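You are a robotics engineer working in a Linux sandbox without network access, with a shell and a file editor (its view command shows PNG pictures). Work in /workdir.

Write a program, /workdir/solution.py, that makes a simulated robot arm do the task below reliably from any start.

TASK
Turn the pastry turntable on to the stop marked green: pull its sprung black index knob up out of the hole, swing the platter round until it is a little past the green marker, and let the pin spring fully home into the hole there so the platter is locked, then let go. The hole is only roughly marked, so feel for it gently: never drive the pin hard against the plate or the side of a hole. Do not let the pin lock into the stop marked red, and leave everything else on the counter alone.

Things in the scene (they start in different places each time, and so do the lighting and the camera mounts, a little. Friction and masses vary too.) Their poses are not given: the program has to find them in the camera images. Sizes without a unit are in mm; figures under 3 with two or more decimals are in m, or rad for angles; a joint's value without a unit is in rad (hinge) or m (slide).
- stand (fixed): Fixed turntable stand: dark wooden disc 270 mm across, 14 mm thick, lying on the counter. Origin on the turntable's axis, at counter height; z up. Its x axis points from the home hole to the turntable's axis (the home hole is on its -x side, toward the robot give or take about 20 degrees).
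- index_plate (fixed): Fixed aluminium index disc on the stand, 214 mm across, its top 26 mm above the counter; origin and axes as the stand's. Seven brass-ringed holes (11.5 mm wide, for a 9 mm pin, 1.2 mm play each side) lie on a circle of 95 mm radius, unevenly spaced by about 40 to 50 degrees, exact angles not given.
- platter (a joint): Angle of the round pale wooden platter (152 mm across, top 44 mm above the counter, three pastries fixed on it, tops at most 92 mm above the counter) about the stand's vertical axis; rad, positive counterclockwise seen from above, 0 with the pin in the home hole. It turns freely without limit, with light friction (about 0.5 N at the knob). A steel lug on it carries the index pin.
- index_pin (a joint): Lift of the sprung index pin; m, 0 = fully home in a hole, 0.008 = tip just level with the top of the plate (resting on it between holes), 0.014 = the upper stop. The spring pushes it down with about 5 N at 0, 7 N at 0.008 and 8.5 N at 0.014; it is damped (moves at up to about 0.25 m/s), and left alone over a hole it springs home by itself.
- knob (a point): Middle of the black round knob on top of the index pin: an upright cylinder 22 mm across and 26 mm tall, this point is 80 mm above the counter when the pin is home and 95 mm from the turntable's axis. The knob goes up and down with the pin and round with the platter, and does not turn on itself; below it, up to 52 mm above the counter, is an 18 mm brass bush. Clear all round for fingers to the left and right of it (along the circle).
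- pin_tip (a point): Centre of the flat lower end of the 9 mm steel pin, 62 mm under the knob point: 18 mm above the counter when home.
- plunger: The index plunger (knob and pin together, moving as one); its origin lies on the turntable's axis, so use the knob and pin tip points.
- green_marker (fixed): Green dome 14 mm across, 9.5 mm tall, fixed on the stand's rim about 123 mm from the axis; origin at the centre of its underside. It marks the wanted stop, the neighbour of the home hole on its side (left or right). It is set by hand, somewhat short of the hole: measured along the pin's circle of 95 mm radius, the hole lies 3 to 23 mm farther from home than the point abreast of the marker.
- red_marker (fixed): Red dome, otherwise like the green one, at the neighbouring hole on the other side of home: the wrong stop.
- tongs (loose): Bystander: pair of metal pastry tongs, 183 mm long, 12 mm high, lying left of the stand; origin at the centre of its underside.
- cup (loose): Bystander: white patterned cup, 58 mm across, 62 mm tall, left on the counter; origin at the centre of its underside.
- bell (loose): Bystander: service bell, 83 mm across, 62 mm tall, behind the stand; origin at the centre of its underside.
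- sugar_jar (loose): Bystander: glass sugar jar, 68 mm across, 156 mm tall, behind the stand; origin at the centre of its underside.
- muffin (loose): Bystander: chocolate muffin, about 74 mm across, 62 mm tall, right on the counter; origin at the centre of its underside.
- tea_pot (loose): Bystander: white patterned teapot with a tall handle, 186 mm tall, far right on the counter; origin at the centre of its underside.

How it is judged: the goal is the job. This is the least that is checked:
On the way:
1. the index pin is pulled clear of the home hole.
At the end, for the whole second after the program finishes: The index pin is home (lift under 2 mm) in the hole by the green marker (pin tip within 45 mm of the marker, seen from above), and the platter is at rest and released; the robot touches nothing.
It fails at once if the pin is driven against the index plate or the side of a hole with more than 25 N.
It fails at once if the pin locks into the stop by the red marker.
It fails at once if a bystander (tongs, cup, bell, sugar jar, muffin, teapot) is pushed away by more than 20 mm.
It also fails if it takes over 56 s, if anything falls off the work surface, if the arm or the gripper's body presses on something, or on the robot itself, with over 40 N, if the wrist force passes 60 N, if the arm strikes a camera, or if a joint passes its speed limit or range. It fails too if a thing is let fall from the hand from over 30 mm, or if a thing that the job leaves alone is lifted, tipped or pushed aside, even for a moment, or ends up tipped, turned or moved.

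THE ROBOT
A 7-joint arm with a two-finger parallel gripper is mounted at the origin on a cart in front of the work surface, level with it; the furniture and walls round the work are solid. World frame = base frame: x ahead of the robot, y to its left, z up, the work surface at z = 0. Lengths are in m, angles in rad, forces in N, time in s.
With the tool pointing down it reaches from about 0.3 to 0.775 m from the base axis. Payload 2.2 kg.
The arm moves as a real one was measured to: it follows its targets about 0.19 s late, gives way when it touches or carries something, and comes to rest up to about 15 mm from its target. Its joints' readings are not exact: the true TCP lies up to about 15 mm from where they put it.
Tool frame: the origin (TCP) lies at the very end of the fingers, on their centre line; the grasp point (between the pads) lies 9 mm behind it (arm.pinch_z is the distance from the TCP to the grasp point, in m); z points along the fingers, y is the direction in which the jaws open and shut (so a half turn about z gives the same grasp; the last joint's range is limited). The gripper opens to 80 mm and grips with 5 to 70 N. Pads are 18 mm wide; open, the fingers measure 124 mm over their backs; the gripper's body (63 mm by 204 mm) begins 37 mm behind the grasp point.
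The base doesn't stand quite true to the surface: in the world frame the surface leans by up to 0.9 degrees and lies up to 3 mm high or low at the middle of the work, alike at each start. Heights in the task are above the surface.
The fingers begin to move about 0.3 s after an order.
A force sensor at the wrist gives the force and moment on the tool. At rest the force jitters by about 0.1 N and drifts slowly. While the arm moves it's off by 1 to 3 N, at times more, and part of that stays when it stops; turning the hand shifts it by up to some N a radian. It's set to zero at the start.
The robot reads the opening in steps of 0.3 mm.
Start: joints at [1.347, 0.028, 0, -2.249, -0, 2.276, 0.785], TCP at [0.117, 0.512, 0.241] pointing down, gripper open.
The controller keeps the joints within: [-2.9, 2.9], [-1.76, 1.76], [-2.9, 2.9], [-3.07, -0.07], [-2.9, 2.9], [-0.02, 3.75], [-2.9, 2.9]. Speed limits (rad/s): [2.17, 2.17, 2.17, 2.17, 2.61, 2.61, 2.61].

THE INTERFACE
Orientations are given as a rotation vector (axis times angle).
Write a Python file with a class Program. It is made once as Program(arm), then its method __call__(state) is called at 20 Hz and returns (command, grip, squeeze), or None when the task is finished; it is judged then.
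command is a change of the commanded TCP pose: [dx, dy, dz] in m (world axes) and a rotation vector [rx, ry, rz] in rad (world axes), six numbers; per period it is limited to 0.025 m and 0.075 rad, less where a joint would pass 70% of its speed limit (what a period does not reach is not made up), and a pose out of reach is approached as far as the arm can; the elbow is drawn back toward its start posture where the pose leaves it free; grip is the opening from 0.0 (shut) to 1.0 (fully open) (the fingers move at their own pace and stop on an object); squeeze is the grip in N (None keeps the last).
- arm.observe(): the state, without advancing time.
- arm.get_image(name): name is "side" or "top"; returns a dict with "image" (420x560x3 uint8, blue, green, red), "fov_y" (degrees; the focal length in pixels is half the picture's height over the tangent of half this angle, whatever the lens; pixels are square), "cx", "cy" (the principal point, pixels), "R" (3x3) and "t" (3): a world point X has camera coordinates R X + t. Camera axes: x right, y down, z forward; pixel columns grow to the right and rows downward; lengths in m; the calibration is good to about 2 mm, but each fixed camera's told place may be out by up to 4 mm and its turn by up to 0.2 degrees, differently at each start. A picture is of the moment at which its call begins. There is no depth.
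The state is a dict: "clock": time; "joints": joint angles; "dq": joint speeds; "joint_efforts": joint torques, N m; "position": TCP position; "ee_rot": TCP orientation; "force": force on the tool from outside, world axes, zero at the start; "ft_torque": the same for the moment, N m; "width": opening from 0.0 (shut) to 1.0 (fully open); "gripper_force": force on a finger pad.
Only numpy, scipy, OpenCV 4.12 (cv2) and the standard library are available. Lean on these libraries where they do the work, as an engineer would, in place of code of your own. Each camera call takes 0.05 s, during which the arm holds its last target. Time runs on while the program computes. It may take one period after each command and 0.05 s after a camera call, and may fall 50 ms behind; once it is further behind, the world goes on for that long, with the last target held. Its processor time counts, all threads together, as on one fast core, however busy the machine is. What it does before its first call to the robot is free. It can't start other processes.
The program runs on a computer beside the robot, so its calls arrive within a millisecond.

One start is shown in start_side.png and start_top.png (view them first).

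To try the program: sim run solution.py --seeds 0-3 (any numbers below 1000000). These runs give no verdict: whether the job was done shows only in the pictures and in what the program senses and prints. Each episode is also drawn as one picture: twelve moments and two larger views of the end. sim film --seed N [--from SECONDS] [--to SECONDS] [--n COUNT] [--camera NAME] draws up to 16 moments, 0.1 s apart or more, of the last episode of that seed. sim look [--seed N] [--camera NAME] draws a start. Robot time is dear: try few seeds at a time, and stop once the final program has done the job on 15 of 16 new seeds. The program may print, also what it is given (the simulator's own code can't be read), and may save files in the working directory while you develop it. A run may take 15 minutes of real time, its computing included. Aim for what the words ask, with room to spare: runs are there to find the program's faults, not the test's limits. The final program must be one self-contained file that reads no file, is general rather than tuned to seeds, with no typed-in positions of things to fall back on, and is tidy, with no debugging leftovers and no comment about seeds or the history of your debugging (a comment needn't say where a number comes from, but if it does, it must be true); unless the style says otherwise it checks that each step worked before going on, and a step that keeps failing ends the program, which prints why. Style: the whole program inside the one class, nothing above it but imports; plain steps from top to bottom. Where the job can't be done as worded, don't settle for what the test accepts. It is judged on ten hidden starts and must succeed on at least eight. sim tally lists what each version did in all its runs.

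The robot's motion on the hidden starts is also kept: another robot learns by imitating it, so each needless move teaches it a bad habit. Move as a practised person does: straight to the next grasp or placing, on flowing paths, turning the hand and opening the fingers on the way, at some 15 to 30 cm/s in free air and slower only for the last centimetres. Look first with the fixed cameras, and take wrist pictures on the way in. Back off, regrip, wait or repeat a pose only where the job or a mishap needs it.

View /workdir/start_side.png

View /workdir/start_top.png

```bash
cd /workdir; ls -la; sim --help; nproc; python3 -c "import cv2,scipy,numpy;print(cv2.__version__,scipy.__version__,numpy.__version__)"
```

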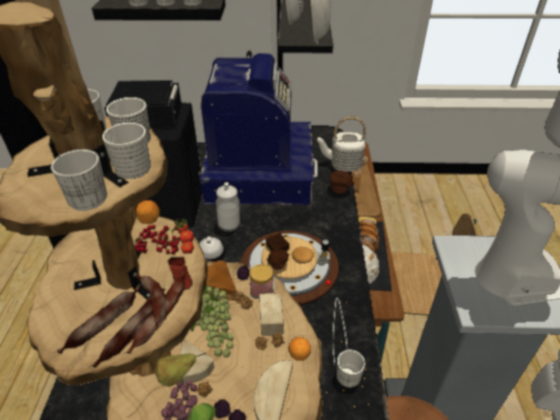

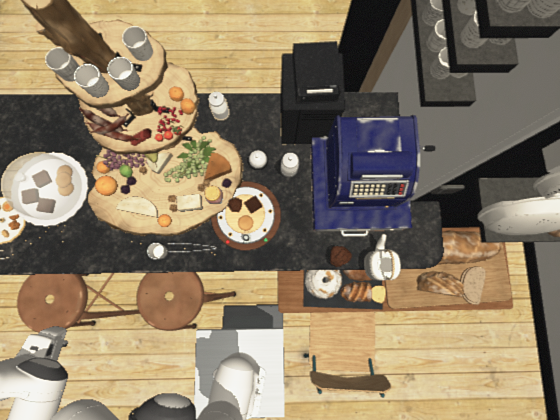

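```text
total 656
drwxr-xr-x  3 agent agent   4096 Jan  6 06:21 .
drwxr-xr-x 23 root  root    4096 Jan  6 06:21 ..
drwxr-xr-x  2 agent agent   4096 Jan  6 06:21 pics
-rw-r--r--  1 agent agent 284880 Jan  1  1970 start_side.png
-rw-r--r--  1 agent agent 369927 Jan  1  1970 start_top.png
usage: sim [-h] {run,look,film,tally} ...

positional arguments:
  {run,look,film,tally}

options:
  -h, --help            show this help message and exit
4
4.12.0 1.16.1 2.3.5
```

```bash
cd /workdir; for c in run look film tally; do sim $c --help; done; ls pics
cat > cap.py <<'E'
import numpy as np, pickle, time, os
class Program:
    def __init__(s, arm):
        d={n:arm.get_image(n) for n in ("top","side")}
        d['more']=[arm.get_image('top')['image'],arm.get_image('side')['image']]
        d['state']=arm.observe()
        k=len([f for f in os.listdir('caps')])
        pickle.dump(d,open(f'caps/c{k:03d}.pkl','wb'))
        if k==0:
            print(d['state'], [a for a in dir(arm) if a[0]!='_'], arm.pinch_z)
            for n in ('top','side'): print({a:b for a,b in d[n].items() if a!='image'})
    def __call__(s,state): return None
E
mkdir -p caps; time sim run cap.py --seeds 0-3; ls caps pics
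```

```text
usage: sim run [-h] [--seeds SEEDS] [--film] program

positional arguments:
  program

options:
  -h, --help     show this help message and exit
  --seeds SEEDS
  --film
usage: sim look [-h] [--seed SEED] [--camera CAMERA]

options:
  -h, --help       show this help message and exit
  --seed SEED
  --camera CAMERA
usage: sim film [-h] [--seed SEED] [--from START] [--to STOP] [--n N]
                [--camera CAMERA]

options:
  -h, --help       show this help message and exit
  --seed SEED
  --from START
  --to STOP
  --n N
  --camera CAMERA
usage: sim tally [-h] [program]

positional arguments:
  program

options:
  -h, --help  show this help message and exit
seed 0: ran (1.5 s)
  peaks (forces smoothed over 0.04 s; joint_speed as a share of its limit): {'wrist_N': 0.05, 'joint_speed': 0.0}
  printed:
    {'clock': 0.2, 'joints': array([ 1.34690414e+00,  2.65812360e-02, -1.38693747e-03, -2.24815295e+00,
           -3.25774996e-06,  2.27646975e+00,  7.85396963e-01]), 'dq': array([ 0.00167074, -0.00124338,  0.00244303, -0.0001708 , -0.00149976,
            0.00085398, -0.00025694]), 'joint_efforts': array([ -0.06192324, -28.92869908,   0.0412319 ,  20.63159203,
             0.46429138,   2.20096082,  -0.05671915]), 'position': array([0.11735944, 0.51209295, 0.24200423]), 'ee_rot': array([-2.45623230e+00, -1.95701855e+00, -2.17000278e-03]), 'force': array([-0.21059727, -0.03699648, -0.18869706]), 'ft_torque': array([ 0.00475745, -0.00552798,  0.01088409]), 'gripper_force': 0.0, 'width': 0.9994285714285716} ['PlanningError', 'get_image', 'observe', 'pinch_z'] 0.0088
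    {'fov_y': 60.30624445033735, 'cx': 279.8249804611134, 'cy': 207.67052199359694, 'R': array([[ 0.00401993, -0.9999905 , -0.00168811],
           [-0.98553039, -0.00367574, -0.16945896],
           [ 0.16945115,  0.00234489, -0.9855358 ]]), 't': array([-0.1217006 ,  0.6063614 ,  1.28839618])}
    {'fov_y': 48.543297700490896, 'cx': 277.5285202230942, 'cy': 212.45340832042126, 'R': array([[-0.99995564, -0.00885835, -0.00320083],
           [-0.00330506,  0.64822153, -0.76144463],
           [ 0.00881999, -0.76140028, -0.64822205]]), 't': array([0.58271632, 0.15855049, 1.26092413])}
seed 1: ran (1.5 s)
  peaks (forces smoothed over 0.04 s; joint_speed as a share of its limit): {'wrist_N': 0.05, 'joint_speed': 0.0}
seed 2: ran (1.5 s)
  peaks (forces smoothed over 0.04 s; joint_speed as a share of its limit): {'wrist_N': 0.05, 'joint_speed': 0.0}
seed 3: ran (1.5 s)
  peaks (forces smoothed over 0.04 s; joint_speed as a share of its limit): {'wrist_N': 0.05, 'joint_speed': 0.0}
4 run
caps:
c000.pkl
c001.pkl
c002.pkl
c003.pkl

pics:

real	0m31.337s
user	0m0.068s
sys	0m0.025s
```

```bash
cd /workdir; ls -R . | head -30; cat > v.py <<'E'
import pickle,numpy as np,cv2,glob,sys
def proj(c,X):
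    f=210/np.tan(np.radians(c['fov_y'])/2); P=X@c['R'].T+c['t']
    return np.stack([c['cx']+f*P[...,0]/P[...,2],c['cy']+f*P[...,1]/P[...,2]],-1)
rows=[]
for fn in sorted(glob.glob('caps/*.pkl'))[int(sys.argv[1]):int(sys.argv[2])]:
    d=pickle.load(open(fn,'rb')); r=[]
    for n in('top','side'):
        c=d[n]; print(n,-c['R'].T@c['t'],c['fov_y'],c['cx'],c['cy'], np.abs(c['image'].astype(int)-d['more'][n=='side']).mean())
        u=proj(c,np.array([.55,0,.03])).astype(int)
        r.append(cv2.resize(c['image'][u[1]-65:u[1]+65,u[0]-75:u[0]+75],None,fx=5,fy=5,interpolation=cv2.INTER_CUBIC))
    rows.append(np.hstack(r))
cv2.imwrite('a.png',np.vstack(rows[:2]));cv2.imwrite('b.png',np.vstack(rows[2:]))
E
python3 v.py 0 4
```

View /workdir/a.png

View /workdir/b.png

```text
.:
cap.py
caps
pics
start_side.png
start_top.png

./caps:
c000.pkl
c001.pkl
c002.pkl
c003.pkl

./pics:
top [ 0.37975661 -0.12249176  1.37230849] 60.30624445033735 279.8249804611134 207.67052199359694 0.8011536281179138
side [0.57209316 0.86245405 0.93995142] 48.543297700490896 277.5285202230942 212.45340832042126 0.5310600907029478
top [ 0.382158   -0.14113437  1.39129114] 60.30624445033735 279.8249804611134 207.67052199359694 0.8350014172335601
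side [0.57186238 0.85796128 0.95397808] 48.543297700490896 277.5285202230942 212.45340832042126 0.5415036848072562
top [ 0.38198332 -0.13392528  1.36934802] 60.30624445033735 279.8249804611134 207.67052199359694 0.8504450113378684
side [0.58980013 0.86755931 0.96279603] 48.543297700490896 277.5285202230942 212.45340832042126 0.5166113945578231
top [ 0.36671219 -0.14060317  1.3960764 ] 60.30624445033735 279.8249804611134 207.67052199359694 0.8237854308390022
side [0.59428416 0.86129636 0.95746806] 48.543297700490896 277.5285202230942 212.45340832042126 0.4940008503401361
```

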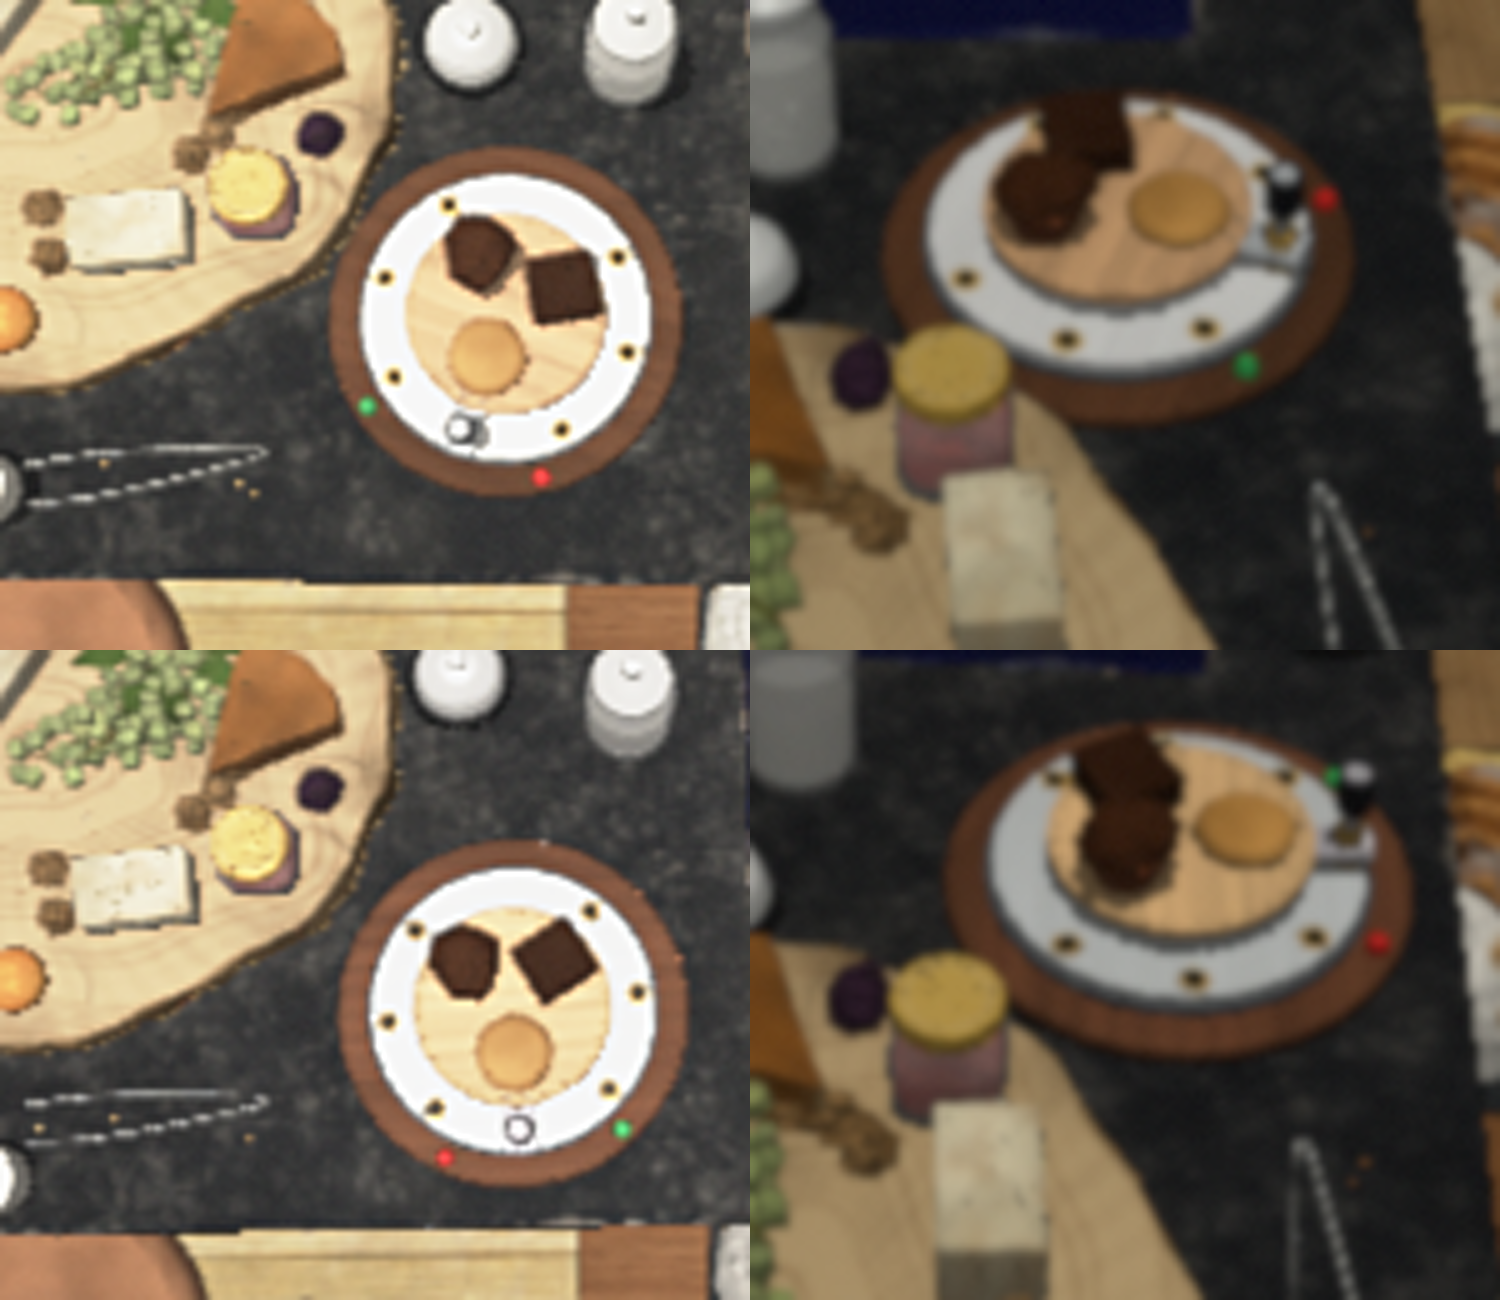

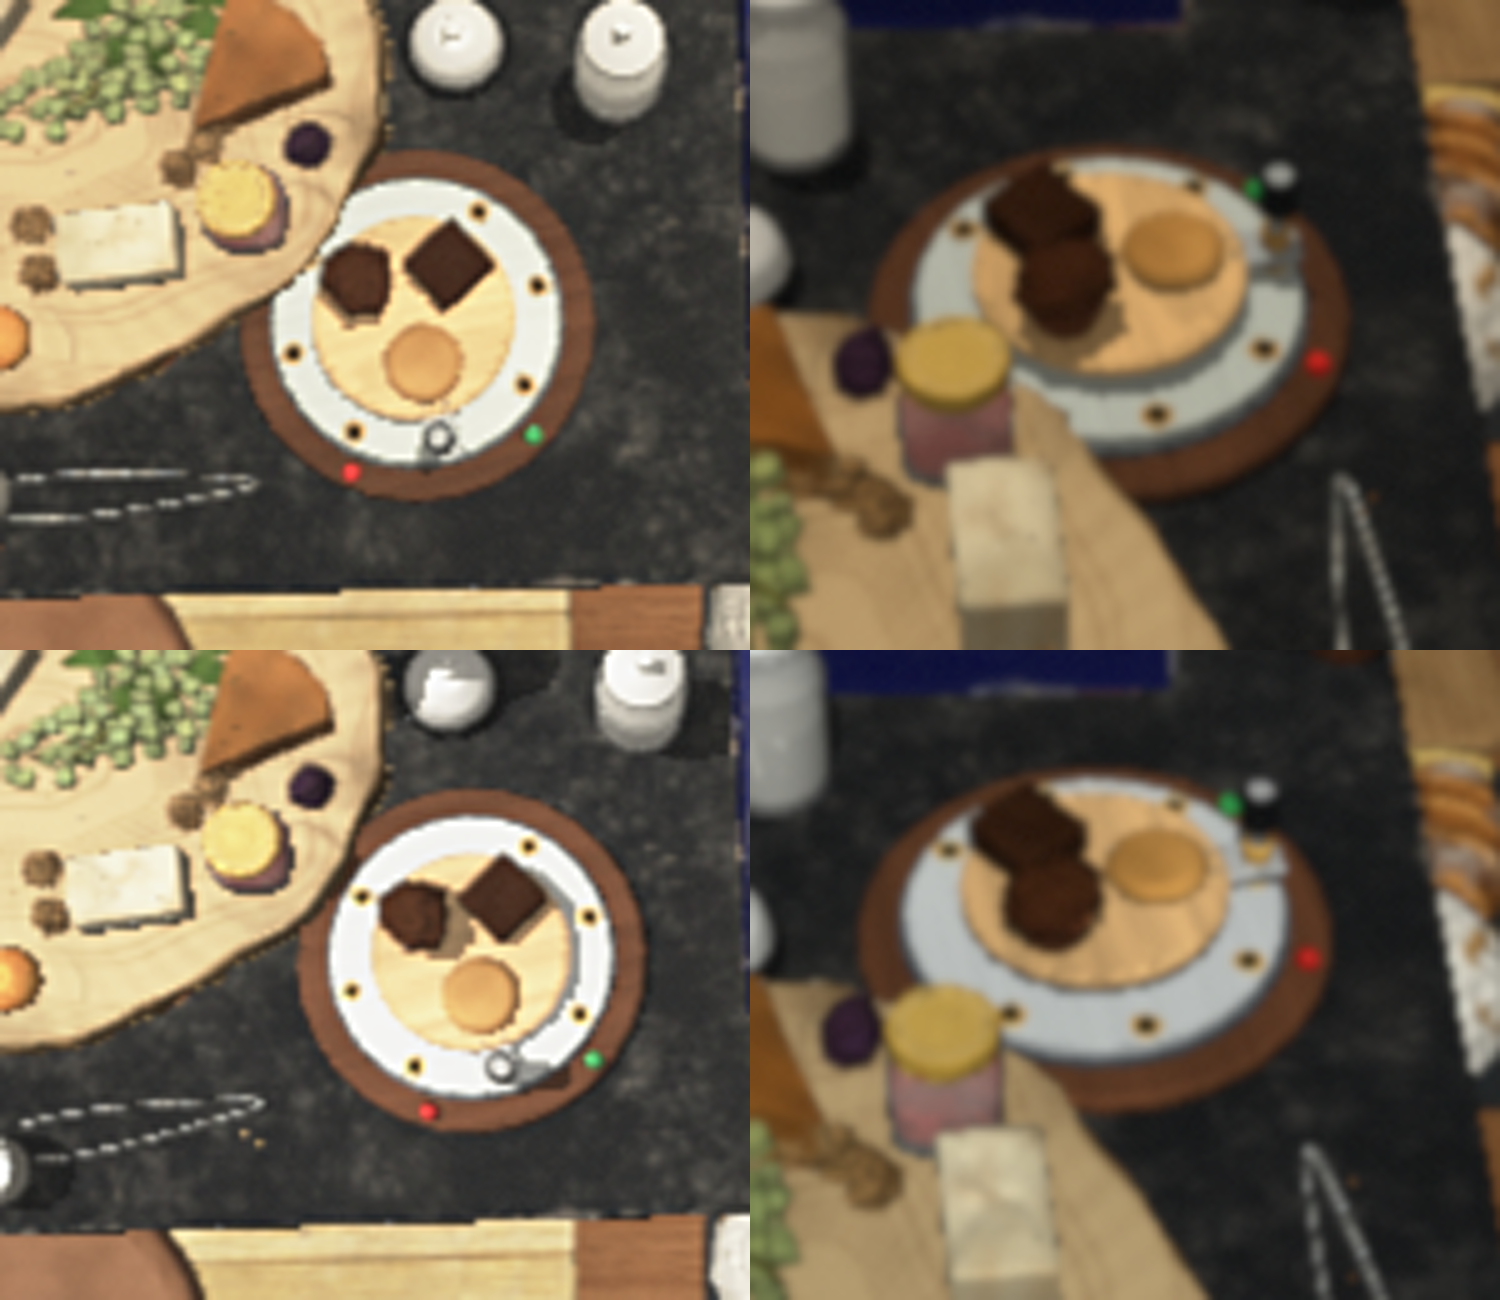

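```bash
cd /workdir; cat > vis.py <<'E'
import numpy as np, cv2
from scipy import ndimage, optimize
def project(c,X):
    f=c['image'].shape[0]/2/np.tan(np.radians(c['fov_y'])/2); P=np.asarray(X)@c['R'].T+c['t']
    return np.stack([c['cx']+f*P[...,0]/P[...,2],c['cy']+f*P[...,1]/P[...,2]],-1)
def sample(c,X):
    uv=project(c,X).astype(np.float32)
    return cv2.remap(c['image'].astype(np.float32),uv[...,0],uv[...,1],cv2.INTER_CUBIC)
def polar(ctr,r,a,z):
    r,a,z=np.broadcast_arrays(r,a,z)
    return np.stack([ctr[0]+r*np.cos(a),ctr[1]+r*np.sin(a),z],-1)
def coarse(c):
    s=.004
    x,y=np.meshgrid(np.arange(.2,.95,s),np.arange(-.5,.5,s),indexing='ij')
    im=sample(c,np.stack([x,y,np.full_like(x,.026)],-1))
    pale=im.min(-1); 
    g=np.arange(-34,35)*s; r=np.hypot(*np.meshgrid(g,g))
    a=((r>.082)&(r<.103)).astype(np.float32); b=((r>.112)&(r<.132)).astype(np.float32)
    sc=cv2.filter2D(pale,-1,a/a.sum()-b/b.sum())
    i=np.unravel_index(sc.argmax(),sc.shape)
    m=sc.copy(); m[np.hypot(x-x[i],y-y[i])<.06]=0
    return np.array([x[i],y[i]]),sc.max(),m.max()
def rim(c,ctr):
    a=np.linspace(-np.pi,np.pi,120,endpoint=False); r=np.arange(.098,.120,.0005)
    for _ in range(3):
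        p=sample(c,polar(ctr,r[None],a[:,None],.026)).min(-1)
        g=-ndimage.gaussian_filter1d(p,2,axis=1,order=1)
        k=g.argmax(1); w=g.max(1); ok=w>.5*np.median(w)
        pts=polar(ctr,r[k],a,0)[ok,:2]
        f=optimize.least_squares(lambda q:np.linalg.norm(pts-q[:2],axis=1)-q[2],[*ctr,.107],loss='cauchy',f_scale=.001)
        ctr=f.x[:2]
    return ctr,f.x[2],np.mean(abs(f.fun)<.002)
if __name__=='__main__':
    import pickle,glob
    rows=[]
    for fn in sorted(glob.glob('caps/*.pkl')):
        d=pickle.load(open(fn,'rb'))
        c0,s,s2=coarse(d['top']); c1,r,q=rim(d['top'],c0); c2,r2,q2=rim(d['side'],c1)
        print(c0,s,s2,c1.round(4),r,q,(c2-c1).round(4),r2,q2)
        g=np.arange(.15,-.15,-.001); x,y=np.meshgrid(g,g,indexing='ij')
        rows.append(np.vstack([sample(d[n],np.stack([x+c1[0],y+c1[1],x*0+.026],-1)) for n in('top','side')]))
    cv2.imwrite('a.png',np.hstack(rows))
    d=pickle.load(open('caps/c000.pkl','rb'))
    def tri(u,v):
        f=optimize.least_squares(lambda X:np.r_[project(d['top'],X)-u,project(d['side'],X)-v],[.6,.1,.1]); return f.x,f.fun
    o=[project(d[n],np.array([.55,0,.03])).astype(int)-[75,65] for n in('top','side')]
    for n,u,v in[('jar',(250,185),(952,368)),('cheese',(125,228),(1000,560)),('knob',(459,429),(1285,174)),('plum',(320,132),(862,372))]:
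        print(n,tri(o[0]+np.array(u)/5-.4,o[1]+(np.array(v)-[750,0])/5-.4))
E
python3 vis.py
```

View /workdir/a.png

```text
[ 0.56  -0.092] 167.87617 56.80772 [ 0.5614 -0.0924] 0.10846122909765413 1.0 [-0.0049  0.0072] 0.10777916717271353 0.8952380952380953
[ 0.524 -0.1  ] 162.1317 38.296215 [ 0.5254 -0.1   ] 0.10827944894974927 1.0 [-0.0006 -0.0018] 0.10837588768503405 0.8207547169811321
[ 0.56  -0.028] 133.58485 44.718224 [ 0.5591 -0.026 ] 0.1075279866771642 0.9339622641509434 [ 0.0015 -0.0083] 0.10803823587435364 0.8602150537634409
[ 0.568 -0.072] 159.55711 42.15528 [ 0.5663 -0.0687] 0.1081852085776186 0.9830508474576272 [0.0018 0.0084] 0.10764815504718825 0.7450980392156863
jar (array([0.64098132, 0.09063948, 0.09859263]), array([-0.14822174,  1.28467015, -0.85492522, -0.18699656]))
cheese (array([0.61473775, 0.18564634, 0.07158386]), array([-0.14630121,  1.1098521 , -0.69485695, -0.14005612]))
knob (array([ 0.46875224, -0.06119343,  0.08742308]), array([-0.15330179,  0.88547505, -0.67536935, -0.1075871 ]))
plum (array([0.6915572 , 0.04764217, 0.04853698]), array([-0.13992187,  1.41691838, -0.94940983, -0.22433881]))
[ WARN:0@2.374] global loadsave.cpp:1063 imwrite_ Unsupported depth image for selected encoder is fallbacked to CV_8U.
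```

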